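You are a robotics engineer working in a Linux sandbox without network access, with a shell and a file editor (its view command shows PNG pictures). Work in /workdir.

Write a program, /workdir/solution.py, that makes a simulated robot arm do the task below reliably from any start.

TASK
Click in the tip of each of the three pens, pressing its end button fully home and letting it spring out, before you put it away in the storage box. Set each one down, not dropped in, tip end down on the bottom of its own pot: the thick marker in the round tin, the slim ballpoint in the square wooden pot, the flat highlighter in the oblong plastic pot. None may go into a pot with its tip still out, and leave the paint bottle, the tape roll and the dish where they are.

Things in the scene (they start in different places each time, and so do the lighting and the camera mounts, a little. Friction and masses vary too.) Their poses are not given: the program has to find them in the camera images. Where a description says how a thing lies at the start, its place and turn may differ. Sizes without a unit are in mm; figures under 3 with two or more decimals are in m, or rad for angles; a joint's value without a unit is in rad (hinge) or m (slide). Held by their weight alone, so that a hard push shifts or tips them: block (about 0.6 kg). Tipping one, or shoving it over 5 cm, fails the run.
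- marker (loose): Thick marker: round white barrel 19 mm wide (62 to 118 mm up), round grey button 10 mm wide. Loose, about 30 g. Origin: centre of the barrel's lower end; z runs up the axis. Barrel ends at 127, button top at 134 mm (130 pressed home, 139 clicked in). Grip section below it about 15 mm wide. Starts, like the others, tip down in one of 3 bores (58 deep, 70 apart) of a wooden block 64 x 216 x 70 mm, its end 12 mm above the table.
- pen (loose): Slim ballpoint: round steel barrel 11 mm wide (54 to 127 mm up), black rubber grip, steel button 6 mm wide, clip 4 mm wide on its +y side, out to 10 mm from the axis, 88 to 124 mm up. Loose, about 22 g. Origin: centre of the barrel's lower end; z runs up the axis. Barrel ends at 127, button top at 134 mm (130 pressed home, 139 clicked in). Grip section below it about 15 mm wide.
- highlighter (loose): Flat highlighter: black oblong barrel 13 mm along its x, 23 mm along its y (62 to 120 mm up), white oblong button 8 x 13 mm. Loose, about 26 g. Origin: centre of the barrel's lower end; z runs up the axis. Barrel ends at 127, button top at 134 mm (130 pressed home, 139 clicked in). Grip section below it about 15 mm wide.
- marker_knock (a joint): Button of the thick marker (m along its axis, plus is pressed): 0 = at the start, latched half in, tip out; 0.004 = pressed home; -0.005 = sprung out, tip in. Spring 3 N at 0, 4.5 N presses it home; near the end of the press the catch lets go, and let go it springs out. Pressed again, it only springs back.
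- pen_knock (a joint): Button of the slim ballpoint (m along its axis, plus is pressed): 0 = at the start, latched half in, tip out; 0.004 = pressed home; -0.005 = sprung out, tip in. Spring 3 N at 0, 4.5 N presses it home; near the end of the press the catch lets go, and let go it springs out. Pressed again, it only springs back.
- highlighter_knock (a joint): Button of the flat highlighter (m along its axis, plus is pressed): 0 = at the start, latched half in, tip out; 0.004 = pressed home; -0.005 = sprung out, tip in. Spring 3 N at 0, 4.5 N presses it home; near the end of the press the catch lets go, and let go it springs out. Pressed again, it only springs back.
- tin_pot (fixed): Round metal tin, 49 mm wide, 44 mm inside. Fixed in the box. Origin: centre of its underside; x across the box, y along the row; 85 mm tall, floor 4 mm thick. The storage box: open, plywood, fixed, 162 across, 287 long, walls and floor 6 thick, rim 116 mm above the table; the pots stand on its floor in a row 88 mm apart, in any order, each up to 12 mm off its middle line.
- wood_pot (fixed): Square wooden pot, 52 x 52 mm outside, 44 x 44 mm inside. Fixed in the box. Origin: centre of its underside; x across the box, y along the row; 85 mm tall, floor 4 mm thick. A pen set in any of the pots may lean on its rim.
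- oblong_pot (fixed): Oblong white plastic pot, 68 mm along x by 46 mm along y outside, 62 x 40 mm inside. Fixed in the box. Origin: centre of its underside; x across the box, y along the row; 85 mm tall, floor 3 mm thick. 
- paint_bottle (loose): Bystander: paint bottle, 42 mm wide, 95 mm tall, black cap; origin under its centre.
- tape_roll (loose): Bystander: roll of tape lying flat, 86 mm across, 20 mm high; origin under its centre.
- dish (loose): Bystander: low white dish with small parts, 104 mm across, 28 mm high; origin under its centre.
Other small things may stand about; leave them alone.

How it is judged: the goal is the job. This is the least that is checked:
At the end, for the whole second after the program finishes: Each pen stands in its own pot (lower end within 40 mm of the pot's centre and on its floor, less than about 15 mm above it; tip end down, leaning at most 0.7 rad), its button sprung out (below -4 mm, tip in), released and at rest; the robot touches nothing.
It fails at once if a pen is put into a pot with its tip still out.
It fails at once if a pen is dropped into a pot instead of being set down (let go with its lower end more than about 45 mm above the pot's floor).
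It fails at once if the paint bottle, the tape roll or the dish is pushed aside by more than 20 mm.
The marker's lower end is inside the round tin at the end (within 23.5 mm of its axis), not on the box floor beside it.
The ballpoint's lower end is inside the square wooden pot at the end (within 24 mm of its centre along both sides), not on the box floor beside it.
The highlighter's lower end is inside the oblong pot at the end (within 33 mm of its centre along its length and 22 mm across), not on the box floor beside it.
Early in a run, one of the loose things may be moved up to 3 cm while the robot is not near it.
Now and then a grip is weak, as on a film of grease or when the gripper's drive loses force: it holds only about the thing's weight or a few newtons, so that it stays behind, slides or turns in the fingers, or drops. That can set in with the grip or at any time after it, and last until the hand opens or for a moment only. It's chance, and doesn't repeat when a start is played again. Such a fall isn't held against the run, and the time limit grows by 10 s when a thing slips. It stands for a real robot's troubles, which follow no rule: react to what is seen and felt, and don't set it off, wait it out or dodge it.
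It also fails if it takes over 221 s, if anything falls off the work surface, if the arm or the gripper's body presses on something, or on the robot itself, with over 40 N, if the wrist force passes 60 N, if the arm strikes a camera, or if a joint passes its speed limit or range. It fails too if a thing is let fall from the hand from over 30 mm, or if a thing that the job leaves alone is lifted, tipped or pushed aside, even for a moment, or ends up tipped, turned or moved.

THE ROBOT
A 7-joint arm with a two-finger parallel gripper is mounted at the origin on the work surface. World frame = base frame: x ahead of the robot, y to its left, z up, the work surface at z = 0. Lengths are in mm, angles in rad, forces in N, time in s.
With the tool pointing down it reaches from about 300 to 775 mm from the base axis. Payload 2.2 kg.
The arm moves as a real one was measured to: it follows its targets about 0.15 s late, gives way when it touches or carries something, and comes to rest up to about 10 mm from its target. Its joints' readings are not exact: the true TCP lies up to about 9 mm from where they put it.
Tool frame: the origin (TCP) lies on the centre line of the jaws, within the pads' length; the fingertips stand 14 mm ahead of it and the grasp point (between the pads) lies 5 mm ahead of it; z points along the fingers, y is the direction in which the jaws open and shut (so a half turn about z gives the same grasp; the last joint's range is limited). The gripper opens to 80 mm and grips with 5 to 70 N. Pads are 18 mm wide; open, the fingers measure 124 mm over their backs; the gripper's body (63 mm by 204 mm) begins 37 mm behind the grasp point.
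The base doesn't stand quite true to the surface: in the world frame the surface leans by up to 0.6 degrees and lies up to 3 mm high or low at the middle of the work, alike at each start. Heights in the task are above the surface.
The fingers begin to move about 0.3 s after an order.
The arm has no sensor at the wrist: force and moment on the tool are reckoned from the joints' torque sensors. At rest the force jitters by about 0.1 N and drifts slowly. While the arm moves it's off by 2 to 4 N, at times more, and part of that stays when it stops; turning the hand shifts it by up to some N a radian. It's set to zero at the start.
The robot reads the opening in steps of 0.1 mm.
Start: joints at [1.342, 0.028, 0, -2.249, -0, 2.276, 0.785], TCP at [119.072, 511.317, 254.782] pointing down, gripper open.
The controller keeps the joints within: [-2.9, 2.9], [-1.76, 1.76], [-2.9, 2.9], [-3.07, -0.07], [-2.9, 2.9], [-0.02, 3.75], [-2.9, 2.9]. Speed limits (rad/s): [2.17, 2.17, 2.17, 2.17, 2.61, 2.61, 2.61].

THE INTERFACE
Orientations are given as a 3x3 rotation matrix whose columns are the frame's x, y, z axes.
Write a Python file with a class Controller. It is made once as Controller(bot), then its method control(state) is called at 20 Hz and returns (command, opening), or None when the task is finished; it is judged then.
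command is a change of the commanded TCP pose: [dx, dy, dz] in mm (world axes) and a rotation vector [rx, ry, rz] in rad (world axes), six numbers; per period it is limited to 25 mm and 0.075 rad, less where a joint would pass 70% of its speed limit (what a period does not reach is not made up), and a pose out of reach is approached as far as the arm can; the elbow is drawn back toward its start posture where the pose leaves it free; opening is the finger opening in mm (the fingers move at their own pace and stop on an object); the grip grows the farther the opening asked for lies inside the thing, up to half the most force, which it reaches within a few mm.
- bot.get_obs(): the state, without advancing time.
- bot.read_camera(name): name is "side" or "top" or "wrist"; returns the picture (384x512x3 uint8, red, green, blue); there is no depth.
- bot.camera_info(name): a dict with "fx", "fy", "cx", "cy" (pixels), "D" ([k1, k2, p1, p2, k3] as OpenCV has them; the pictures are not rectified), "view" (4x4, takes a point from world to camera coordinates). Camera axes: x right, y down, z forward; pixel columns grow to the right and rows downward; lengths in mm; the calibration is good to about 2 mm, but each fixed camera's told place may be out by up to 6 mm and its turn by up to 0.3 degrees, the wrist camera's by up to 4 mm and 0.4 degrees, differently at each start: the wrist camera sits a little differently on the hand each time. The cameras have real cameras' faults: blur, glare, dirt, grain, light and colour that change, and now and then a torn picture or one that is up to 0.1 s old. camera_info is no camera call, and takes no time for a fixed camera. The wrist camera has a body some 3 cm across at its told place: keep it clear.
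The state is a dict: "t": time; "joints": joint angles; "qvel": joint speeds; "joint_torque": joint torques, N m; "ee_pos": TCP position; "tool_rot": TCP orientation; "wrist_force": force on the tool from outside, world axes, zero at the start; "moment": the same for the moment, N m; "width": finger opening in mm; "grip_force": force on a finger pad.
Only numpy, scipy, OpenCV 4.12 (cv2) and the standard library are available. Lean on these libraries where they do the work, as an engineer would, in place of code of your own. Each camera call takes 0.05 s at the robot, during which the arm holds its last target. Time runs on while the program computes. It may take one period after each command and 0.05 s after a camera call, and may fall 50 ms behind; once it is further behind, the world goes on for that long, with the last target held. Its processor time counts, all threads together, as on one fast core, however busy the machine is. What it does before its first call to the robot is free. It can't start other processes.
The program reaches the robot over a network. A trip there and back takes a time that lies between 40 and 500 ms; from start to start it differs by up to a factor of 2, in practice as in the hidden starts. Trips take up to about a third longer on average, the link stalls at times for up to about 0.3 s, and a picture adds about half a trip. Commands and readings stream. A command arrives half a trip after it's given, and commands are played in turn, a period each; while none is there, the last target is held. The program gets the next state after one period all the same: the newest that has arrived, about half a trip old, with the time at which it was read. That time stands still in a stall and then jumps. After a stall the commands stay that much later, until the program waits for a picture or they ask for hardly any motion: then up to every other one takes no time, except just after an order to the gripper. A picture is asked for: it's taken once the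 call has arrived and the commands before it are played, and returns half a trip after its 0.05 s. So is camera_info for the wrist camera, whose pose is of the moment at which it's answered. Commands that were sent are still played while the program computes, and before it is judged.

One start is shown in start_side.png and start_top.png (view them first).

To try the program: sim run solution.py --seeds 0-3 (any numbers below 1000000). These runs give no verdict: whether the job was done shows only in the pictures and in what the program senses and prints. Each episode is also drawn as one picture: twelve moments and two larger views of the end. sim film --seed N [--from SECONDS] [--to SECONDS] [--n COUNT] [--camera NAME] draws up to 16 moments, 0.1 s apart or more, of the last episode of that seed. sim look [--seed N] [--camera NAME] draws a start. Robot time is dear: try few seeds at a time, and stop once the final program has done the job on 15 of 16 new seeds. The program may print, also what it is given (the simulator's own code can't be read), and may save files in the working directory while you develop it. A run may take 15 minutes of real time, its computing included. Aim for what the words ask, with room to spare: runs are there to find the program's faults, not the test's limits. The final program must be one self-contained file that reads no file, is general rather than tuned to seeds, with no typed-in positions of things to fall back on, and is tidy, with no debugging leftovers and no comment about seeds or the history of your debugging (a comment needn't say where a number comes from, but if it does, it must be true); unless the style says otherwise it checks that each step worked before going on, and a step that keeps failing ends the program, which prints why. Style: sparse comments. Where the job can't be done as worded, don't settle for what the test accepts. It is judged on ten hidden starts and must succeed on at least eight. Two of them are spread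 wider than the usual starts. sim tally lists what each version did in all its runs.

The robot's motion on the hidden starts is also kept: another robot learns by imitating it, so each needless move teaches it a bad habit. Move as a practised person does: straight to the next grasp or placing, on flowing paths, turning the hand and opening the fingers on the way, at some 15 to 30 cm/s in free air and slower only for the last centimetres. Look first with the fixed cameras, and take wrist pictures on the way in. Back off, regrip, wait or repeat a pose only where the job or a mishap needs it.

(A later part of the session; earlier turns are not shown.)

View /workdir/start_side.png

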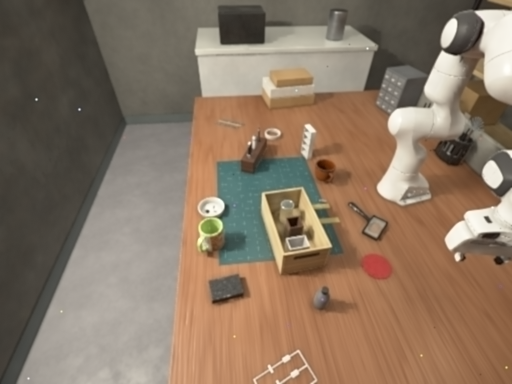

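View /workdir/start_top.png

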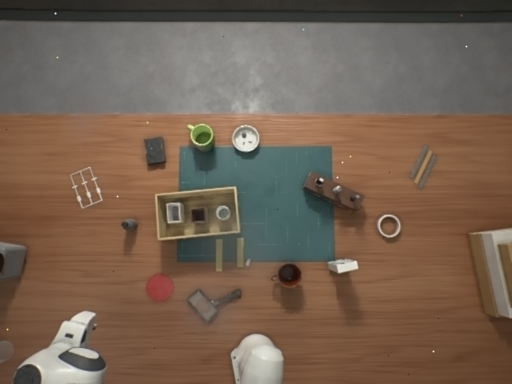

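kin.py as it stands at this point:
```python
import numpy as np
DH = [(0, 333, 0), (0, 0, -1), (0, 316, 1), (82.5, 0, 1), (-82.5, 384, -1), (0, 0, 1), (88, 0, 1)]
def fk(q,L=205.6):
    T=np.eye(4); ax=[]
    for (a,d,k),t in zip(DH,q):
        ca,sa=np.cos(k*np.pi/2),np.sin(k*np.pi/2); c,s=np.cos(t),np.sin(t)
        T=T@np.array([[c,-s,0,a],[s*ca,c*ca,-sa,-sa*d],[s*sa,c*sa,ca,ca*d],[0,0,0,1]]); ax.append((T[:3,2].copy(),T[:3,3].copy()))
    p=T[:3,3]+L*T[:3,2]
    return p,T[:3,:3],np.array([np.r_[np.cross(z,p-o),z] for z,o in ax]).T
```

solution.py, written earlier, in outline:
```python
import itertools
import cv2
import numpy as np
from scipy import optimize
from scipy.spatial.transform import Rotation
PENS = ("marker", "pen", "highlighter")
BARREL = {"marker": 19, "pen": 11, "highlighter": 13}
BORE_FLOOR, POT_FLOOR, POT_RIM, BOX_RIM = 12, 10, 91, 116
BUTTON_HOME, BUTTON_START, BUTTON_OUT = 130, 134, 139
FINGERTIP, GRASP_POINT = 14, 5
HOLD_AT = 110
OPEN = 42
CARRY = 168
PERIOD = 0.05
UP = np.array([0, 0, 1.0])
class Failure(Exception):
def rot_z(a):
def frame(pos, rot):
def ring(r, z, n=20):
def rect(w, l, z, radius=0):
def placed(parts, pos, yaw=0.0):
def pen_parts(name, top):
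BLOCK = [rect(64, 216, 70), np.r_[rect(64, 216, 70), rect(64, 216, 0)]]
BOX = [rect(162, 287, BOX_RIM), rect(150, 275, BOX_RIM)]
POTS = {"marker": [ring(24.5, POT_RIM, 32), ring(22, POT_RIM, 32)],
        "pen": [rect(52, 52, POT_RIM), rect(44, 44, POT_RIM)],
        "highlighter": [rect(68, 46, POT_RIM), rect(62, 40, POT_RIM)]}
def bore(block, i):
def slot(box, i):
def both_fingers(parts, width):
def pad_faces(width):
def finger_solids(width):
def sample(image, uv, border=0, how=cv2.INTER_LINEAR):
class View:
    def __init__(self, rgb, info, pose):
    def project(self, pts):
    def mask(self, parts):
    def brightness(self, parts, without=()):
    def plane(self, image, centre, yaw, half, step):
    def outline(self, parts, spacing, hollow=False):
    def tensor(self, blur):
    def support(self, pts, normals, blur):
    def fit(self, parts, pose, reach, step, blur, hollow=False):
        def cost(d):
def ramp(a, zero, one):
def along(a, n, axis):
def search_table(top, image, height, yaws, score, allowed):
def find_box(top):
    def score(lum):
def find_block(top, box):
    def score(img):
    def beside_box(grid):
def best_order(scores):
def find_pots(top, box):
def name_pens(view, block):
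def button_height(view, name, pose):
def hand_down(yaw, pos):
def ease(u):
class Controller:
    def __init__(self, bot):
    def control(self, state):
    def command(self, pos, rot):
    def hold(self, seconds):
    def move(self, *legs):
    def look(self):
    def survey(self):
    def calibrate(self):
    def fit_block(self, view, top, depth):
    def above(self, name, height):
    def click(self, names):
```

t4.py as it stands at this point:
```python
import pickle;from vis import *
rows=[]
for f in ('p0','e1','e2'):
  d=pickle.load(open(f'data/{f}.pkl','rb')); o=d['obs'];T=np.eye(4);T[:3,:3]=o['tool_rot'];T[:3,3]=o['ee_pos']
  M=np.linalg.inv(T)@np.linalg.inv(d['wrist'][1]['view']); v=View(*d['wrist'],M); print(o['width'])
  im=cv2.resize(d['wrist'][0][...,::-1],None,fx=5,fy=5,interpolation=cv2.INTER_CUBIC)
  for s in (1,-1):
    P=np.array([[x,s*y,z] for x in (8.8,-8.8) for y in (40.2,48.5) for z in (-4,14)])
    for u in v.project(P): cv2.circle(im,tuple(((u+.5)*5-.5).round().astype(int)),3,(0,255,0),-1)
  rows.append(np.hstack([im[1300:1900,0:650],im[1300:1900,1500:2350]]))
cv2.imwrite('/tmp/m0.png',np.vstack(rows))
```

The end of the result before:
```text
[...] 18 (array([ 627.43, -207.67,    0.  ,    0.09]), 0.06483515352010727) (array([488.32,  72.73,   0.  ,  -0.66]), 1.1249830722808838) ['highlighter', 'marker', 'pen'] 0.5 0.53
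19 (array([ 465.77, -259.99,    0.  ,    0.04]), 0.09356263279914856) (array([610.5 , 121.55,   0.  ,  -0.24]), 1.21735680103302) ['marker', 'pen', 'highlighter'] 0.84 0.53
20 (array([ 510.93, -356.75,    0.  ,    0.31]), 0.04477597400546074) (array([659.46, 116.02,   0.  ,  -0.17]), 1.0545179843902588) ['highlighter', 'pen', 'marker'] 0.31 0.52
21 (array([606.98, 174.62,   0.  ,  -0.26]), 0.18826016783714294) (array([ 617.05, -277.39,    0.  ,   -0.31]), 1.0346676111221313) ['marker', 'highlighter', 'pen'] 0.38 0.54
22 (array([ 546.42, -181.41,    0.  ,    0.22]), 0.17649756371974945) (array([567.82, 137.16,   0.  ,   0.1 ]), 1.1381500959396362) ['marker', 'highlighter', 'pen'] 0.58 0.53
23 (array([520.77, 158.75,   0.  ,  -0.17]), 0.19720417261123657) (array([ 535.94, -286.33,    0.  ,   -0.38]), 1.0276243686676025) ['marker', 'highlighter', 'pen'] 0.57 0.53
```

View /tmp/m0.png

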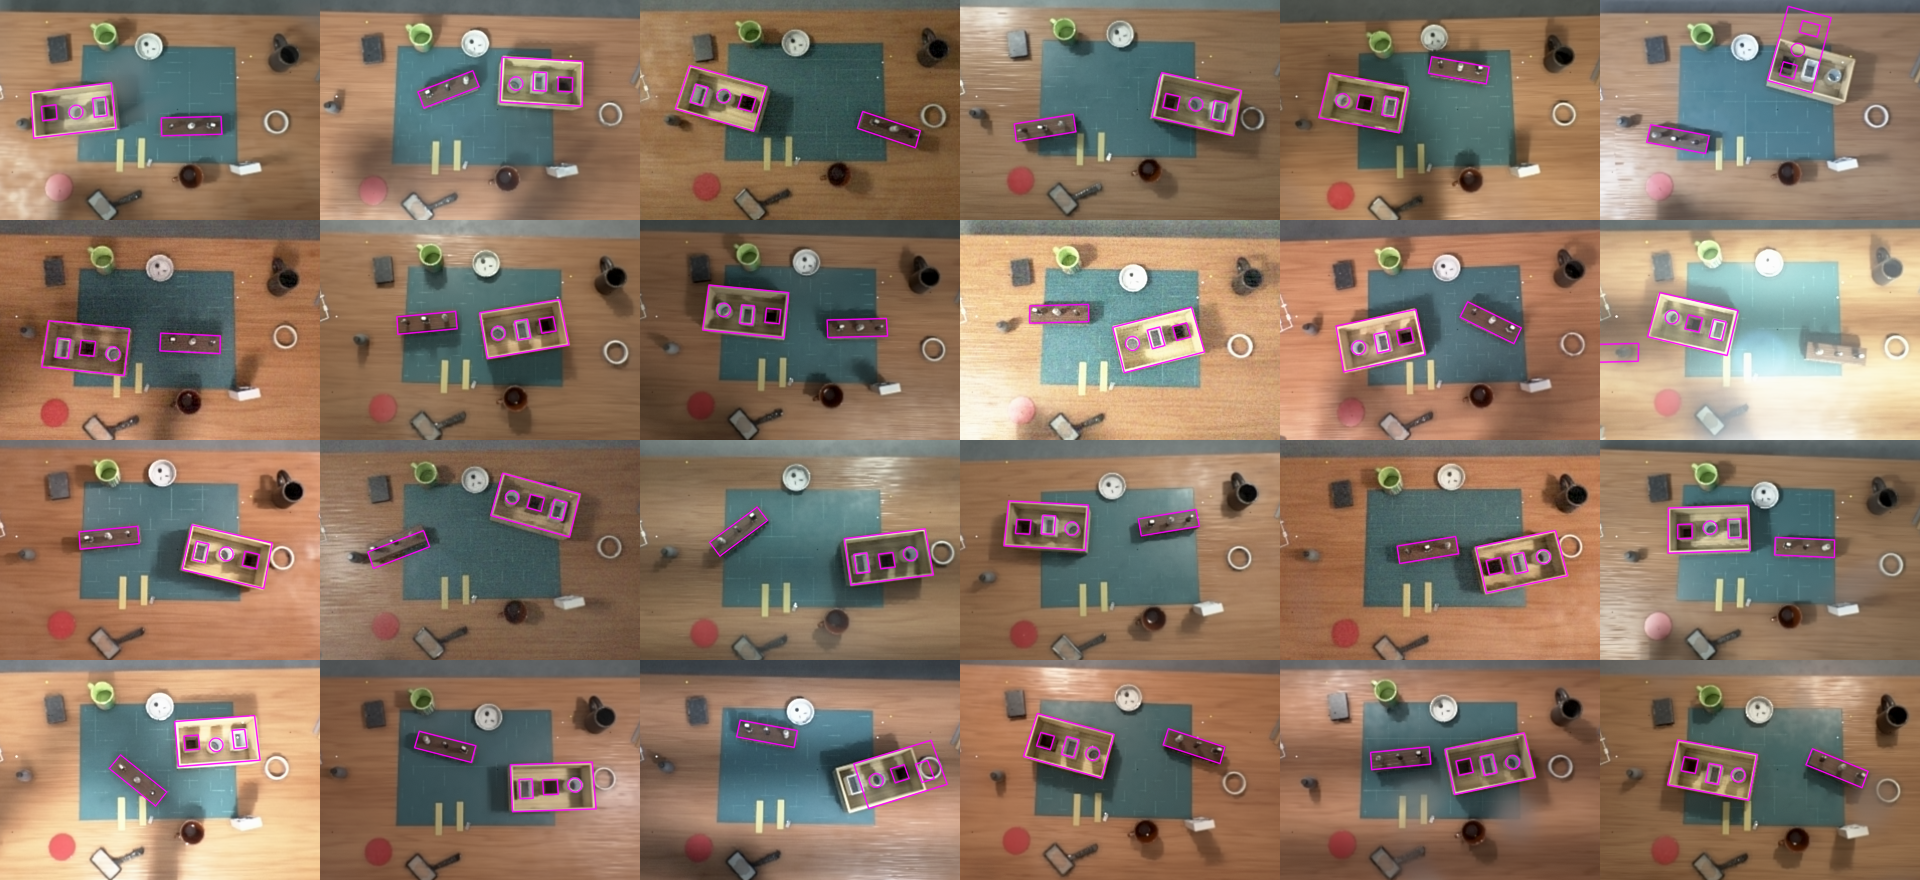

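```bash
cd /workdir; cat solution.py hook.py > dev.py; sim run dev.py --seeds 3
```

```text
seed 3: ran (51.33 s, 1.28 s of it while the program computed)
  peaks (forces smoothed over 0.04 s; joint_speed as a share of its limit): {'wrist_N': 11.79, 'joint_speed': 0.43}
  printed:
    data/r221544073.pkl
    survey [ 531.36 -288.47    0.     -0.22] 0.12842567265033722 [434.98 258.69   0.     0.17] 1.0983046293258667 {'highlighter': array([ 507.1 , -370.15,    0.  ]), 'marker': array([ 531.68, -287.  ,    0.  ]), 'pen': array([ 537.23, -199.63,    0.  ])} 0.5965524613857269
    calibrate [-0.33 -0.19 -3.28  0.  ] 0.6923299889111236
    block [444.33 255.96   0.78   0.18] 0.7141816579702238
    ('marker', 'highlighter', 'pen') 0.6419398426667704
    block [443.75 257.79   2.78   0.18] 0.6453104120429541
    block [444.9  259.04   3.02   0.18] 0.46166089705015667
    marker [1.21 0.2  0.   0.  ] 0.6377880767548505 (np.float64(137.0), np.float32(0.0016241372))
    grip 13.7833 19.008 19.784027044661343 [ -5.79  -3.28 118.16] [  2.96   9.65 117.92] [-0.4  -0.21 -0.9 ]
    pot [-5.46 -3.45  1.3   0.01] 0.7743947232361608 [-3.57 -4.81  1.3 ] 0.6698131025093901 18.144000000000002 34.99934513121843
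    seat 20.05 [-1.25  0.13  2.57] [-2.73  0.25  9.15]
    block [447.12 261.51   4.09   0.19] 0.48079893184545586
    highlighter [ 1.03 -2.98  0.   -0.19] 0.5269464737024706 (np.float64(132.0), np.float32(-0.17608929))
    grip 26.8417 12.816 34.82576251029968 [  0.02  -0.49 114.59] [  1.47   1.16 114.57] [-1.08 -0.58 -0.57]
    pot [-6.03 -3.48  0.34  0.01] 0.7213357714549591 [-4.8  -7.85  0.34] 0.6343894552377591 12.816 34.82031583786011
    seat 33.8417 [-1.16 -0.02 -1.48] [-1.51 -0.45  2.59]
    block [460.25 264.93   3.01   0.2 ] 0.5341298022435613
    pen [2.33 2.24 0.   0.  ] 0.39252820561635643 (np.float64(140.5), np.float32(0.078911066))
    grip 41.4333 10.08 35.00435449182987 [ -1.93  -2.06 115.5 ] [  3.46   5.77 115.34] [ 0.75 -0.27 -2.2 ]
    pot [-4.18 -2.89  1.92  0.01] 0.7281054330889681 [-3.71 -4.1   1.92] 0.5258553512143456 10.08 34.94713520631194
    seat 48.0333 [-0.21 -0.12 -0.63] [-2.22 -0.87  5.97]
seed 3 drawn, picture: /workdir/pics/film_4_3.png
1 run
```

View /workdir/pics/film_4_3.png

```bash
cd /workdir; cat > show.py <<'E'
import pickle,sys,glob,os
from solution import *
np.set_printoptions(precision=1, suppress=True, linewidth=200)
def load(a):
    f=sorted(glob.glob('data/r*.pkl'),key=os.path.getmtime)[int(a)] if a.startswith('-') else f'data/r{a}.pkl'
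    return pickle.load(open(f,'rb'))
if __name__=='__main__':
  d=load(sys.argv[1])
  if len(sys.argv)==2:
    ims=[cv2.putText(im[...,::-1].copy(),'%d %.1f'%(i,o['t']),(5,20),0,.6,(0,255,255),2) for i,(n,im,o) in enumerate(d['pics'])]
    while len(ims)%4: ims.append(ims[0]*0)
    cv2.imwrite('/tmp/m0.png',np.vstack([np.hstack(ims[i:i+4]) for i in range(0,len(ims),4)]))
  else:
    for st,p,R,op,_ in d['log'][::int(sys.argv[4])]:
      if float(sys.argv[2])<st['t']<float(sys.argv[3]):
        print('%.2f'%st['t'],p,st['ee_pos'],Rotation.from_matrix(st['tool_rot']@R.T).as_rotvec()*1000,st['wrist_force'],op,round(st['width'],1),round(st['grip_force'],1))
E
python3 show.py -1; python3 show.py -1 5.5 15.5 2
```

View /tmp/m0.png

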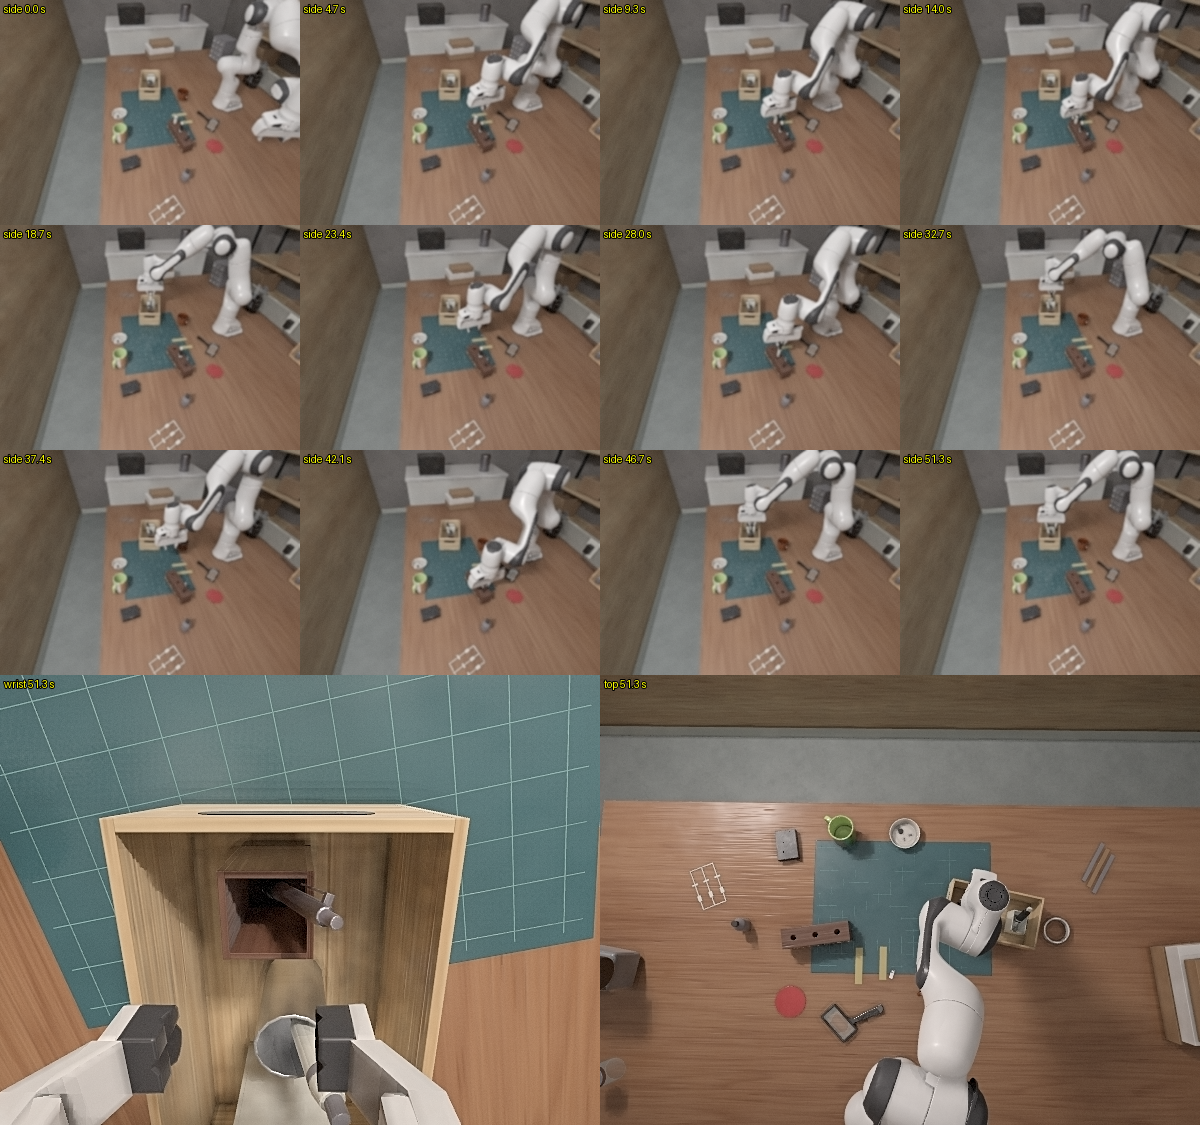

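```text
5.57 [435.9 327.8 176.7] [432.5 238.6 247.5] [-21.4   2.8 -15.4] [ 0.1 -2.   0.7] 0 0.4 0.0
5.67 [435.8 329.  173. ] [429.8 252.6 238.4] [-15.2   2.4  -3.4] [-1.  -1.2  0.6] 0 0.4 0.0
5.74 [435.8 329.  167.9] [428.  266.1 227.8] [-12.9   2.6   6.1] [-0.9 -1.4 -0.1] 0 0.4 0.0
5.87 [435.8 329.  161.2] [426.9 291.1 206.6] [-11.2   2.8  14.7] [ 0.1 -0.6 -1.2] 0 0.4 0.0
5.97 [435.8 329.  154.5] [426.9 310.1 189.8] [-12.1   3.9  18.8] [-1.3  0.5 -0.5] 0 0.4 0.0
6.07 [435.8 329.  149.3] [428.5 322.3 177.4] [-15.1   5.4  20.4] [-0.1 -0.1 -1.3] 0 0.4 0.0
6.17 [435.8 329.  146.4] [431.  326.1 171.5] [-17.9   6.1  19.5] [-0.1 -0.5  0.3] 0 0.4 0.0
6.26 [435.8 329.  145.5] [432.2 325.9 169.3] [-18.6   6.4  17.2] [-0.7 -0.9  0.1] 0 0.4 0.0
6.35 [435.8 329.  145.5] [432.7 325.2 167.4] [-19.    6.8  15.1] [-0.9 -0.1 -0.4] 0 0.4 0.0
6.45 [435.8 329.  145.5] [433.3 325.5 163.4] [-18.3   6.   13.8] [-1.  -0.8  6.9] 0 0.4 3.8
6.57 [435.8 329.  146.8] [434.5 326.9 161.4] [-12.9   0.1  13.5] [-1.2 -0.1 11.7] 0 0.4 6.1
6.65 [435.8 329.  154.2] [434.9 327.4 160.5] [-10.5  -1.9  13.5] [-0.4  0.3 13.4] 0 0.4 7.1
6.75 [435.8 329.  165.8] [435.9 328.  160.5] [-6.5 -5.8 13. ] [-0.4 -0.2 10.9] 0 0.4 5.6
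6.86 [436.1 327.6 174.3] [436.1 328.2 160.5] [-4.8 -6.  12.6] [-1.1 -0.3 10.2] 0 0.4 5.5
6.95 [438.8 312.5 176.5] [436.1 328.3 160.4] [-3.7 -5.7 12.5] [-1.2 -0.5 10.3] 0 0.4 5.6
7.05 [443.8 284.3 176.5] [436.2 328.5 160.4] [-2.6 -5.5 12.4] [-1.1 -1.  10.7] 0 0.4 5.6
7.16 [447.4 263.9 176.5] [436.6 328.9 160.8] [-1.2 -5.8 12.2] [-1.2 -1.4  4.9] 0 0.4 2.9
7.24 [448.1 260.1 175.7] [437.1 329.4 161.6] [ 0.5 -7.  12.1] [-1.  -2.3  1.5] 0 0.4 1.8
7.32 [448.1 260.1 172.9] [438.1 330.2 164.4] [  4.1 -10.1  11.6] [-3.1 -1.7  0.2] 0 0.4 1.5
7.47 [448.1 260.1 167.8] [441.1 324.7 172.5] [  8.2 -10.7  -0.2] [-1.   2.2 -1.4] 0 0.4 0.0
7.56 [448.1 260.1 161.1] [446.5 306.3 172.7] [  5.4  -6.3 -13.3] [-0.4  1.8 -0.9] 0 0.4 0.0
7.66 [448.1 260.1 154.3] [453.5 276.4 170.6] [ -1.3   2.5 -23.6] [ 0.1 -1.1 -1.4] 0 0.4 0.0
7.76 [448.1 260.1 149.2] [456.3 258.2 170.7] [ -2.6   7.3 -27.3] [-0.  -1.6 -1.9] 0 0.4 0.0
7.86 [448.1 260.1 146.3] [453.8 256.8 171.4] [ -1.7   9.  -23.4] [ 0.3 -1.3 -1.2] 0 0.4 0.0
7.96 [448.1 260.1 145.5] [449.3 260.4 169.7] [ -2.5  13.7 -13.6] [ 0.2  0.2 -1.1] 0 0.4 0.0
8.06 [448.1 260.1 145.5] [445.6 260.9 166.7] [-4.7 18.4 -9.4] [-0.5 -0.9 -0.1] 0 0.4 0.0
8.17 [448.1 260.1 145.5] [444.8 260.  162.5] [-4.9 16.1 -9.8] [-0.7 -1.5  6.7] 0 0.4 4.7
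8.27 [448.1 260.1 146.9] [445.8 260.1 160.3] [ -3.3  11.4 -10.6] [-0.5 -1.2  9. ] 0 0.4 5.4
8.36 [448.1 260.1 154.4] [447.2 260.6 160.2] [  0.1   5.3 -11. ] [-0.9 -1.5  9.4] 0 0.4 4.9
8.47 [448.1 260.1 166.1] [447.3 260.9 160.1] [  1.2   5.  -10.8] [-1.6 -1.8 10.2] 0 0.4 5.6
8.56 [448.3 258.6 174.5] [447.3 261.  160.1] [  1.8   5.1 -10.8] [-1.5 -1.5  9.8] 0 0.4 5.7
8.63 [451.1 242.9 176.5] [447.3 261.  160.1] [  2.3   5.2 -11. ] [-1.5 -1.3  9.9] 0 0.4 5.8
8.76 [456.1 214.7 176.5] [447.3 261.1 160.1] [  3.1   5.4 -11.2] [-1.6 -0.9 10.3] 0 0.4 5.9
8.85 [459.7 194.7 176.5] [447.6 261.3 160.3] [  3.8   5.  -11.3] [-1.8 -0.9  6.4] 0 0.4 4.1
8.97 [460.3 191.2 175.7] [448.3 262.  161.8] [  6.1   2.6 -11. ] [-1.1 -0.8  0.9] 0 0.4 1.7
9.07 [460.3 191.2 172.8] [450.3 262.9 167. ] [ 11.8  -5.1 -11.6] [-2.2  0.1  0.1] 0 0.4 1.2
9.17 [460.3 191.2 167.6] [452.7 257.6 172.3] [ 13.2  -7.  -16.4] [-1.6  2.9 -1.1] 0 0.4 0.0
9.27 [460.3 191.2 160.9] [458.6 236.7 172.9] [ 10.3  -5.5 -22. ] [-1.8  1.6 -1.7] 0 0.4 0.0
9.37 [460.3 191.2 154.2] [465.3 206.1 171.2] [  5.5   0.1 -28.8] [ 0.2 -2.9 -2.4] 0 0.4 0.0
9.47 [460.3 191.2 149.1] [468.  188.2 170.9] [  4.4   3.2 -30.5] [-0.3 -2.7 -1.2] 0 0.4 0.0
9.56 [460.3 191.2 146.3] [466.2 187.6 170.7] [  4.6   4.9 -26.1] [ 0.8 -1.6 -0.8] 0 0.4 0.0
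9.67 [460.3 191.2 145.5] [461.9 192.  168.8] [  3.8  10.  -15.3] [ 0.2 -0.5 -0.6] 0 0.4 0.0
9.77 [460.3 191.2 145.5] [458.1 192.6 165.8] [  1.4  16.8 -11.4] [ 0.1 -0.1 -0.4] 0 0.4 0.0
9.86 [460.3 191.2 145.5] [456.8 191.8 162.3] [  0.   17.6 -11.6] [-1.1 -0.7  4.5] 0 0.4 3.1
9.95 [460.3 191.2 147. ] [457.9 192.  160.5] [  1.1  12.4 -11.8] [-0.4 -0.5  8.9] 0 0.4 4.3
10.06 [460.3 191.2 154.7] [459.2 192.3 159.4] [  2.7   6.6 -12.1] [-0.7 -0.2 10.8] 0 0.4 6.0
10.17 [460.3 191.2 166.3] [459.4 192.5 159.4] [  3.6   5.4 -12.2] [-1.3 -0.6  9.9] 0 0.4 5.5
10.25 [460.3 191.2 174.6] [459.4 192.5 159.4] [  3.9   5.4 -12.3] [-1.5 -1.   9.8] 0 0.4 5.5
10.36 [460.3 191.2 176.5] [459.5 192.5 159.4] [  4.4   5.5 -12.5] [-1.6 -1.1  9.9] 0 0.4 5.6
10.47 [460.3 191.2 176.6] [459.5 192.5 159.4] [  4.9   5.6 -12.6] [-2.1 -0.9 10. ] 42 0.4 5.7
10.56 [460.3 191.2 178.3] [459.8 192.7 159.7] [  5.5   5.  -12.6] [-2.2 -0.6  5.5] 42 0.4 3.5
10.67 [460.3 191.2 183. ] [460.8 193.4 161.3] [  7.4   1.9 -12.3] [-1.4 -1.7  0.8] 42 0.4 1.7
10.77 [460.3 191.2 188.8] [462.4 194.4 166.6] [ 11.8  -5.4 -11.8] [-2.3 -1.8  0.2] 42 0.4 1.2
10.87 [460.3 191.2 192.6] [462.8 194.6 172.3] [ 14.8  -9.5 -11.3] [ 0.2 -1.1 -0.7] 42 0.4 0.0
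10.96 [460.3 191.2 193.5] [462.9 194.7 174.2] [ 15.9 -10.5 -11. ] [-0.8  0.  -1.8] 42 0.4 0.0
11.07 [460.3 191.2 193.5] [462.7 194.7 174.1] [ 15.5  -9.7 -10.4] [-0.4 -0.4 -2.4] 42 0.4 0.0
11.08 [460.3 191.2 193.5] [462.7 194.7 174.1] [ 15.5  -9.7 -10.3] [-0.1 -0.3 -2.3] 42 0.4 0.0
11.27 [460.3 191.2 193.5] [463.2 195.  179.1] [ 15.9 -10.1  -8.1] [-0.9 -0.6 -3.8] 42 11.2 0.0
12.03 [460.2 191.1 191.9] [462.6 194.7 190.5] [18.1 -8.6 -5.9] [-0.8 -0.2 -2.7] 42 42.0 0.0
12.10 [459.8 190.7 186.9] [462.6 194.7 190.5] [20.6 -9.3 -5.5] [-0.8 -0.2 -2.7] 42 42.0 0.0
12.23 [459.2 190.  177.7] [462.6 194.7 190.5] [ 25.2 -10.6  -4.8] [-0.7 -0.2 -2.7] 42 42.0 0.0
12.31 [458.3 189.1 165.5] [462.6 194.8 190.5] [ 31.2 -12.3  -3.9] [-0.6 -0.2 -2.7] 42 42.0 0.0
12.43 [457.4 188.2 152.9] [462.6 194.8 190.5] [ 37.5 -14.   -2.9] [-0.7 -0.2 -2.7] 42 42.0 0.0
12.53 [456.7 187.4 142.4] [462.4 194.7 190.3] [ 42.3 -15.1  -1.8] [-0.6  0.5 -2.4] 42 42.0 0.0
12.63 [456.2 186.9 135.9] [460.8 193.8 188.6] [ 43.2 -12.4  -0.5] [ 0.4 -0.3 -1.5] 42 42.0 0.0
12.71 [456.1 186.8 133.4] [458.2 192.3 184.9] [39.8 -5.2  0.8] [-0.  -1.  -0.3] 42 42.0 0.0
12.83 [456.  186.7 133.1] [453.5 189.5 173.1] [27.8 12.7  3.6] [-0.8 -0.6  0.3] 42 42.0 0.0
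12.93 [456.  186.7 133.1] [451.9 187.9 160.1] [19.2 19.4  4.7] [-0.4  0.2 -0.5] 0 42.0 0.0
12.99 [456.  186.7 133.1] [451.5 187.4 152.4] [14.6 21.5  4.8] [-1.7  0.4 -0.6] 0 42.0 0.0
13.12 [456.  186.7 133.1] [451.3 186.8 138.2] [ 6.9 23.7  4.6] [-0.9 -1.6 -0.4] 0 42.0 0.0
13.22 [456.  186.7 133.1] [451.4 186.8 133.5] [ 4.7 23.1  4.4] [ 0.3 -0.7 -1.2] 0 42.0 0.0
13.32 [456.  186.7 133.1] [451.7 186.9 132.8] [ 4.5 21.5  4.3] [-0.9 -0.6 -0.6] 0 42.0 0.0
13.42 [456.  186.7 133.1] [452. 187. 133.] [ 4.9 20.2  4.1] [-0.4 -0.4 -1.5] 0 42.0 0.0
13.51 [456.  186.7 133.1] [452.1 187.  133. ] [ 5.  20.1  4. ] [-0.3 -0.3 -1.2] 0 42.0 0.0
13.61 [456.  186.7 133.1] [452.1 187.  133. ] [ 5. 20.  4.] [-0.3 -0.1 -1.5] 0 35.9 0.0
13.73 [456.  186.7 133.1] [452.2 187.  133. ] [ 5.1 19.7  4. ] [-0.6 -0.3 -1.3] 0 23.8 0.1
13.83 [456.  186.7 133.4] [452.6 187.  133.2] [ 5.6 18.1  3.9] [-0.9 -0.3 -0.8] 0 18.4 34.4
13.93 [456.  186.7 135.8] [452.6 187.  133.2] [ 5.7 18.1  3.9] [-0.9  0.1 -0.6] 0 18.4 34.4
14.03 [456.  186.7 142. ] [453.3 187.3 133.7] [ 6.6 15.6  3.9] [-0.3  0.  -1.2] 0 18.4 20.2
14.12 [456.  186.7 152.7] [453.3 187.3 133.6] [ 6.6 15.7  3.9] [-0.2  0.3 -1.2] 0 18.4 19.8
14.22 [456.  186.7 168.2] [453.3 187.3 133.6] [ 6.6 15.7  4. ] [-0.1  0.4 -0.9] 0 18.4 19.8
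14.33 [456.  186.7 187.5] [453.3 187.3 133.6] [ 6.6 15.6  3.9] [-0.2  0.4 -1. ] 0 18.4 19.8
14.43 [456.  186.7 209.1] [453.6 187.5 133.9] [ 6.7 15.1  4. ] [-0.4 -1.  -1.6] 0 18.4 19.8
14.53 [456.  186.7 230.8] [455.3 188.4 135.8] [ 8.5 10.6  4.4] [-2.9 -0.7 -2.5] 0 18.1 35.0
14.62 [456.1 186.4 250.6] [457.5 189.3 140.9] [12.1  1.9  5.2] [-2.3 -1.5 -5. ] 0 18.1 35.0
14.72 [456.4 184.4 266.9] [459.6 190.2 153. ] [15.2 -3.9  7.3] [-1.9 -0.7 -3.6] 0 18.1 35.0
14.83 [457.1 179.7 278.5] [461.2 191.1 173.9] [18.2 -6.7 11.6] [-1.4 -1.3 -3.2] 0 18.1 35.0
14.93 [458.4 171.2 285.4] [462.2 191.9 197.9] [ 21.9 -10.2  18.9] [-0.4 -0.2 -2.8] 0 18.1 35.0
15.03 [460.4 158.1 288.3] [462.1 192.4 222.7] [ 25.6 -13.2  30. ] [-0.8 -1.2 -2.4] 0 18.1 35.0
15.11 [463.2 140.1 288.8] [461.3 192.1 239.6] [ 27.1 -13.7  45.1] [ 1.1 -0.3 -1.2] 0 18.1 35.0
15.23 [466.8 116.9 288.6] [459.9 189.9 262.5] [ 28.  -13.3  62.5] [-0.8 -0.4 -1.1] 0 18.1 35.0
15.32 [471.1  88.9 288.4] [459.6 186.2 274.1] [ 27.  -12.3  80.7] [ 0.3 -0.4 -1.8] 0 18.1 35.0
15.43 [476.1  56.5 288.2] [460.2 179.3 281.5] [ 24.3 -10.7  96.9] [-0.4 -0.1 -1.5] 0 18.1 35.0
```

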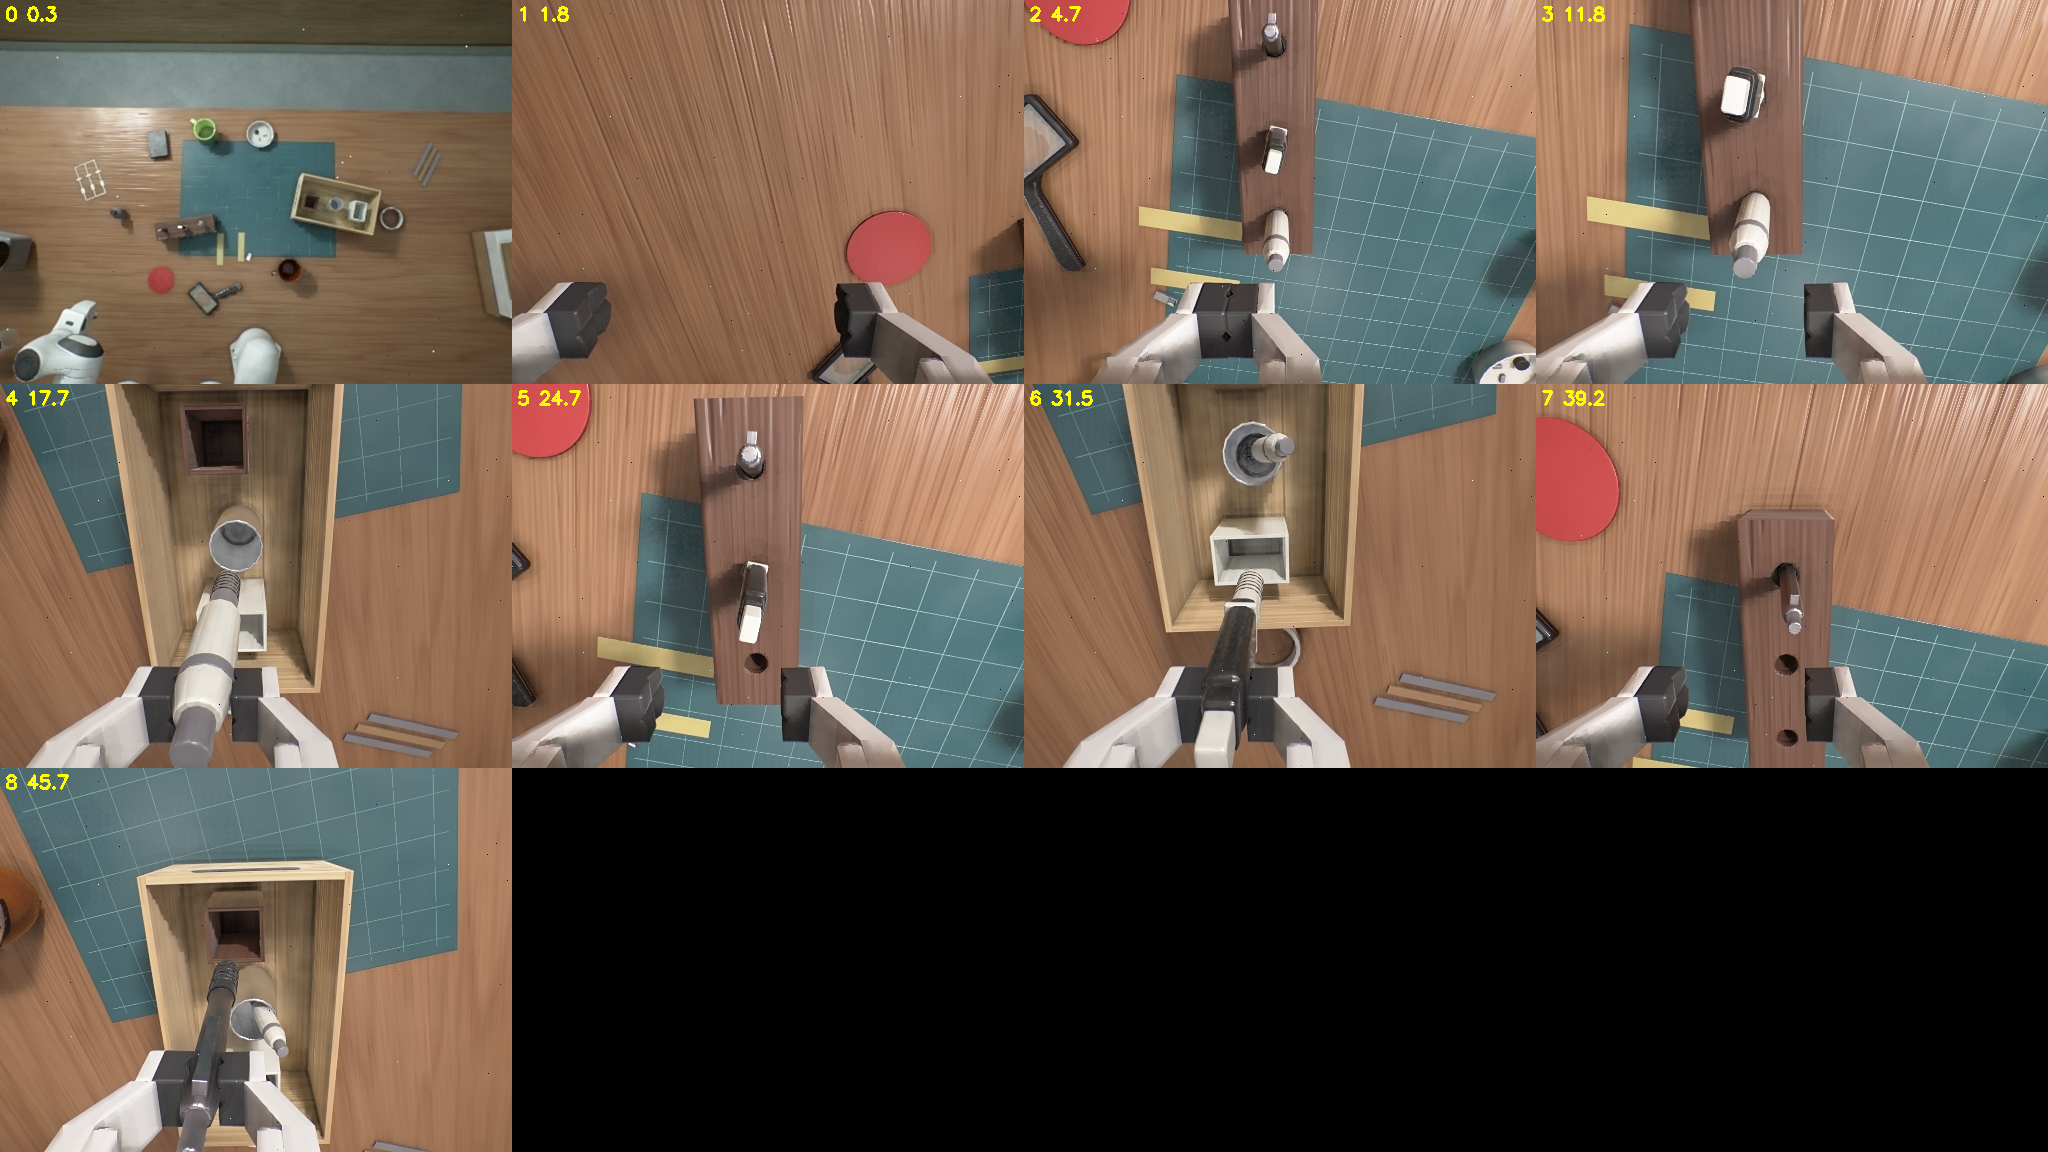

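```bash
cd /workdir; cat > sysid.py <<'E'
from show import *; from kin import fk
np.set_printoptions(precision=2, suppress=True, linewidth=200)
def segments(d):
    log=d['log']; ts=np.array([l[0]['t'] for l in log]); cuts=[o['t'] for n,_,o in d['pics']]+[1e9]
    for a,b in zip(cuts,cuts[1:]):
        L=[l for l in log if a<=l[0]['t']<b-.1]
        if len(L)>30: yield L
def jac(q):
    J=fk(q)[2]; J[:3]/=1000; return J
def prep(L):
    t=np.array([l[0]['t'] for l in L]); k=np.arange(len(L))*.05; t0=np.median(t-k)
    return dict(t=t,tc=t0+k,P=np.array([l[1] for l in L]),R=Rotation.from_matrix([l[2] for l in L]),
      x=np.array([l[0]['ee_pos'] for l in L]),Rm=Rotation.from_matrix([l[0]['tool_rot'] for l in L]),
      q=np.array([l[0]['joints'] for l in L]),qd=np.array([l[0]['qvel'] for l in L]),F=np.array([l[0]['wrist_force'] for l in L]),J=np.array([jac(l[0]['joints']) for l in L]))
from scipy.spatial.transform import Slerp
def err(s,d):
    tt=np.clip(s['t']-d,s['tc'][0],s['tc'][-1])
    P=np.stack([np.interp(tt,s['tc'],s['P'][:,i]) for i in range(3)],1)
    return np.c_[(P-s['x'])/1000,(Slerp(s['tc'],s['R'])(tt)*s['Rm'].inv()).as_rotvec()]
if __name__=='__main__':
  S=[prep(L) for L in segments(load(sys.argv[1]))]
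  rows=[]
  for s in S:
    ds=np.arange(.1,1.3,.01); c=[np.abs(err(s,d)[:,:3]).mean() for d in ds]; d=ds[np.argmin(c)]; print(s['t'][0],len(s['t']),d,min(c)*1000,np.std(s['t']-s['tc']))
    e=err(s,d); dq=np.einsum('nij,nj->ni',np.linalg.pinv(s['J']),e)
    K=np.diag([40,30,50,25,35,25,10])+np.einsum('nki,k,nkj->nij',s['J'],[750,750,750,15,15,15],s['J'])
    ok=np.abs(s['F'][:,2])<3.5
    rows.append(np.c_[s['qd'],np.einsum('nij,nj->ni',K,dq),dq][ok])
  A=np.concatenate(rows); im=np.full((1200,1750,3),255,np.uint8)
  for j in range(7):
    for r,(col,sc) in enumerate(((7,60),(14,6000))):
      cx,cy=125+250*j,300+600*r; cv2.line(im,(cx-120,cy),(cx+120,cy),(200,0,0)); cv2.line(im,(cx,cy-280),(cx,cy+280),(200,0,0))
      for a in A: cv2.circle(im,(int(cx+120*np.tanh(a[j]/.3)),int(cy-np.clip(a[col+j]*sc,-290,290))),1,(0,0,0),-1)
  cv2.imwrite('/tmp/m0.png',im)
E
python3 sysid.py -1
```

View /tmp/m0.png

```text
1.9083 47 0.5299999999999998 2.5311871412008355 0.008519435878433259
4.9583 127 0.5699999999999997 3.7820884912967565 0.011826278075612349
11.9667 105 0.5399999999999998 2.817938446997512 0.010710369400651632
17.8417 127 0.5299999999999998 3.5260655151189373 0.008562500302646702
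24.8333 124 0.5499999999999998 3.2683900197187765 0.009239957706521845
31.6417 142 0.5399999999999998 3.315877479788242 0.008784322685029032
39.35 117 0.5499999999999998 3.2244023774601756 0.010251961214530717
45.8167 78 0.5499999999999998 2.9097579757446406 0.008593159768447108
```

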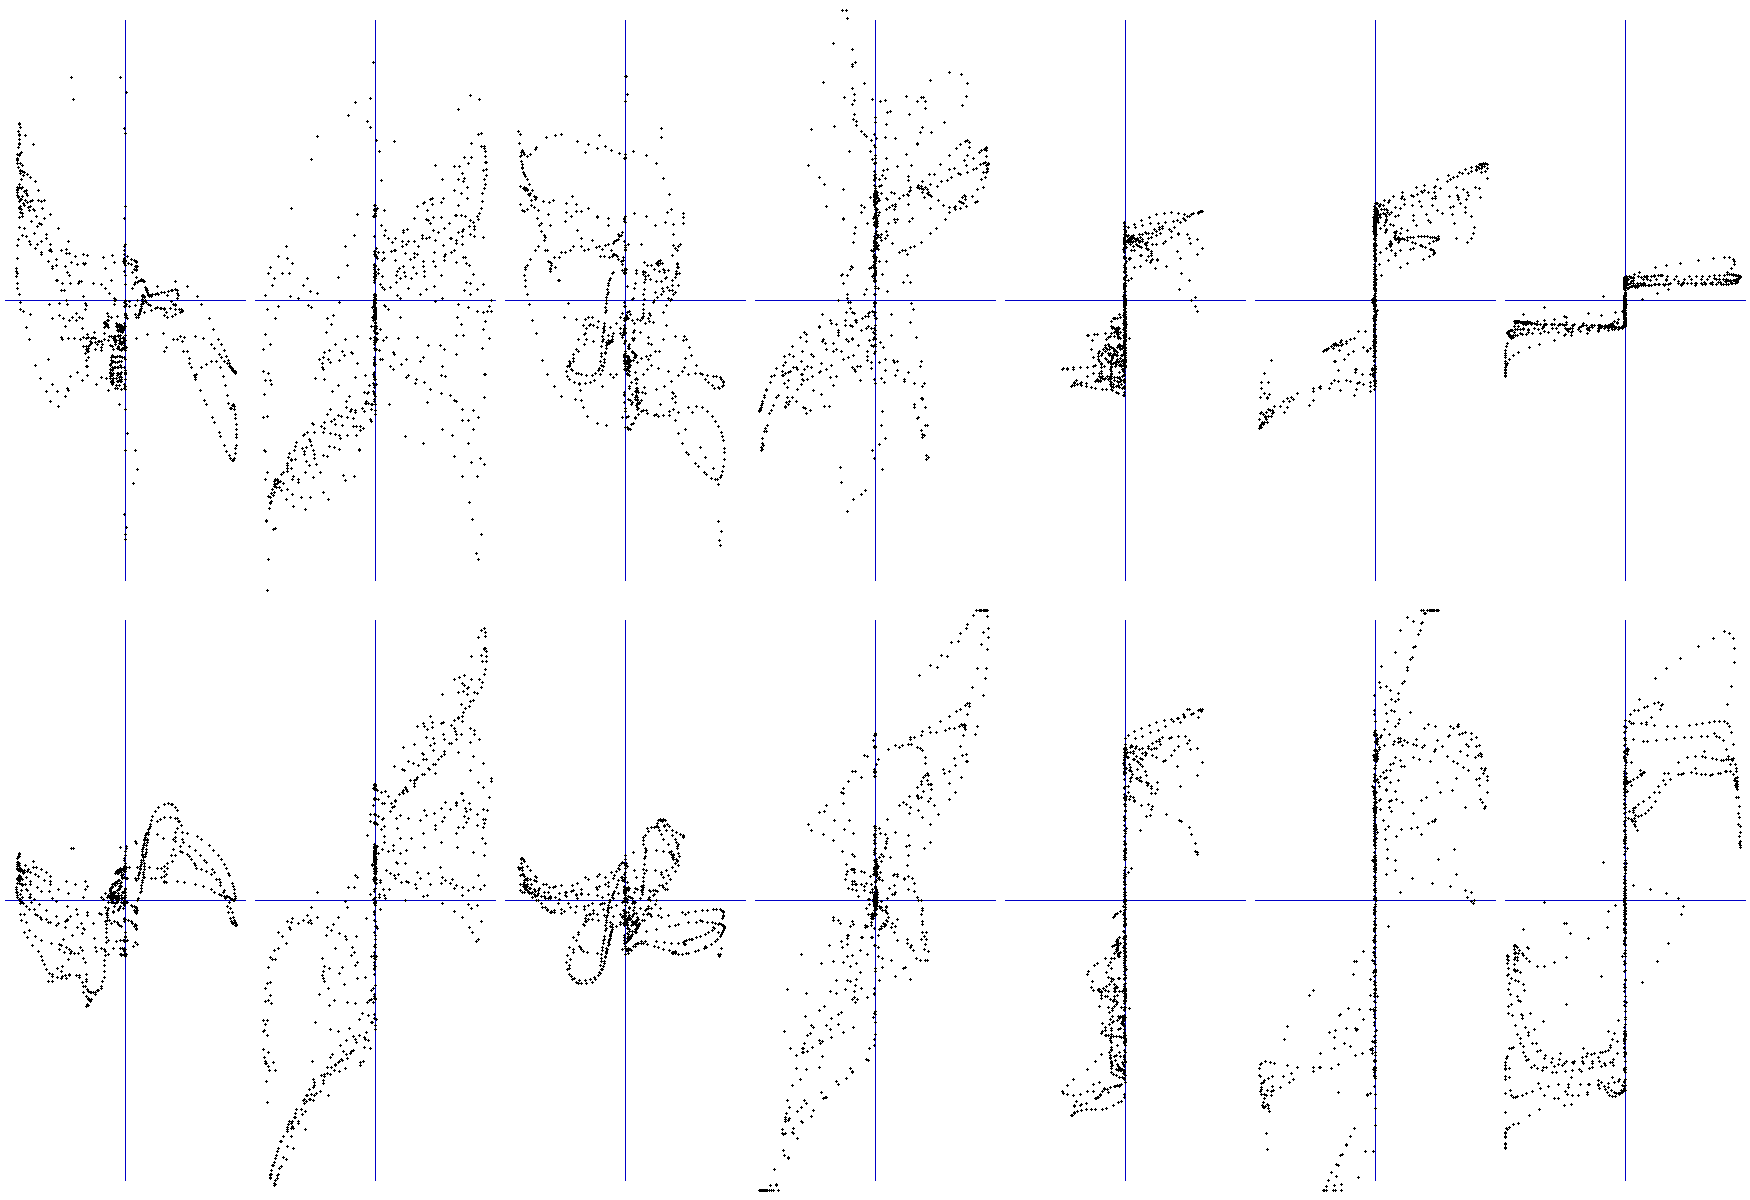

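```bash
cd /workdir; cat > sysid2.py <<'E'
from sysid import *
from scipy.signal import savgol_filter
from kin import DH
def jacs(q):
    T=np.eye(4); ax=[]
    for (a,d,k),t in zip(DH,q):
        ca,sa=np.cos(k*np.pi/2),np.sin(k*np.pi/2); c,s=np.cos(t),np.sin(t)
        T=T@np.array([[c,-s,0,a/1e3],[s*ca,c*ca,-sa,-sa*d/1e3],[s*sa,c*sa,ca,ca*d/1e3],[0,0,0,1]]); ax.append((T[:3,2].copy(),T[:3,3].copy()))
    Jp=lambda p,n:np.array([np.cross(z,p-o)*(i<n) for i,(z,o) in enumerate(ax)]).T
    return Jp(ax[3][1],3),Jp(ax[6][1]+.08*ax[6][0],7),Jp(ax[6][1]+.107*ax[6][0],7)
S=[prep(L) for a in sys.argv[1:] for L in segments(load(a))]
for s in S:
    ds=np.arange(.1,1.3,.01); c=[np.abs(err(s,d)[:,:3]).mean() for d in ds]; s['d']=ds[np.argmin(c)]
    s['qdd']=np.gradient(savgol_filter(s['qd'],5,2,axis=0),axis=0)/.05
    s['Js']=np.array([jacs(q) for q in s['q']])
cat=lambda k:np.concatenate([s[k] for s in S])
J,qd,qdd,Js,F=cat('J'),cat('qd'),cat('qdd'),cat('Js'),cat('F')
Jp=np.linalg.pinv(J)
for flange in (0,1):
 for lead in (0,.08,.12,.16):
  e=np.concatenate([err(s,s['d']-lead) for s in S]); dq=np.einsum('nij,nj->ni',Jp,e)
  Jx=Js[:,2] if flange else J[:,:3]
  G=lambda A,v:np.einsum('nki,nkj,nj->ni',A,A,v)
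  tau=dq*[40,30,50,25,35,25,10]+750*G(Jx,dq)+15*G(J[:,3:],dq)
  I=np.eye(7)
  cols=[np.sign(qd)*I[j] for j in range(7)]+[0*qd+I[j] for j in (1,3,5)]+[qd*I[j] for j in range(7)]+[G(Jx,qd),G(J[:,3:],qd),G(Js[:,0],qdd),G(Js[:,1],qdd),qdd]
  X=np.stack(cols,-1); ok=(abs(qd)>.015)&(abs(F[:,2:])<3.5)
  r=optimize.least_squares(lambda w:X[ok]@w-tau[ok],np.zeros(X.shape[-1]),loss='soft_l1',f_scale=.2); res=(X@r.x-tau)
  print(flange,lead,'rms',np.array([np.sqrt(np.mean(res[ok[:,j],j]**2)) for j in range(7)]),'\n   f',r.x[:7],'b',r.x[7:10],'D',r.x[10:19],'M',r.x[19:])
E
python3 sysid2.py -1
```

```text
0 0 rms [0.64 0.95 0.97 1.04 0.31 0.41 0.11] 
   f [ 0.31  0.77 -0.02  0.76  0.9   0.88  0.37] b [-0.65  0.36  0.17] D [  1.87   4.26   3.62   4.92   0.58   1.67   0.46 -17.99   0.96] M [ 5.05  2.04 -0.14]
0 0.08 rms [0.71 0.69 1.11 1.   0.36 0.45 0.08] 
   f [ 0.15  1.26 -0.61  0.71  0.88  0.98  0.38] b [-0.63  0.29  0.16] D [ 5.65  4.47 10.77  7.36  4.12  3.55  1.23 39.2   2.12] M [6.71 3.85 0.02]
0 0.12 rms [0.9  0.91 1.27 1.18 0.41 0.5  0.1 ] 
   f [ 0.07  1.47 -0.88  0.65  0.85  0.98  0.39] b [-0.61  0.16  0.15] D [ 7.66  4.47 14.34  8.79  6.03  4.53  1.6  67.31  2.68] M [7.18 5.82 0.11]
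0 0.16 rms [1.28 1.43 1.53 1.56 0.47 0.57 0.15] 
   f [-0.01  1.71 -0.99  0.6   0.82  0.98  0.4 ] b [-0.6  -0.07  0.13] D [ 9.21  4.19 16.99 10.09  8.04  5.56  1.96 96.09  3.28] M [6.84 8.35 0.22]
1 0 rms [0.61 1.   0.8  0.7  0.25 0.13 0.12] 
   f [ 0.5   1.13 -0.36  0.44  0.82  0.75  0.37] b [-0.71  0.27  0.1 ] D [  1.83   5.2    4.48   4.89   1.03   0.47   0.46 -16.41   1.02] M [ 5.34  2.04 -0.14]
1 0.08 rms [0.66 0.73 1.06 0.54 0.28 0.15 0.09] 
   f [ 0.33  1.66 -0.77  0.47  0.83  0.75  0.39] b [-0.69  0.21  0.1 ] D [ 5.95  5.44 10.91  7.19  4.31  2.53  1.23 40.12  2.19] M [ 8.65  3.84 -0.01]
1 0.12 rms [0.85 0.93 1.26 0.73 0.3  0.2  0.1 ] 
   f [ 0.25  1.93 -0.94  0.46  0.84  0.74  0.4 ] b [-0.71  0.04  0.09] D [ 7.64  5.21 14.07  8.46  5.84  3.54  1.59 68.49  2.78] M [9.62 5.77 0.08]
1 0.16 rms [1.24 1.43 1.54 1.11 0.32 0.27 0.13] 
   f [ 0.16  2.28 -1.    0.41  0.84  0.73  0.41] b [-0.71 -0.19  0.07] D [ 8.96  4.36 16.58  9.75  7.33  4.58  1.95 97.42  3.45] M [10.3   8.22  0.18]
```

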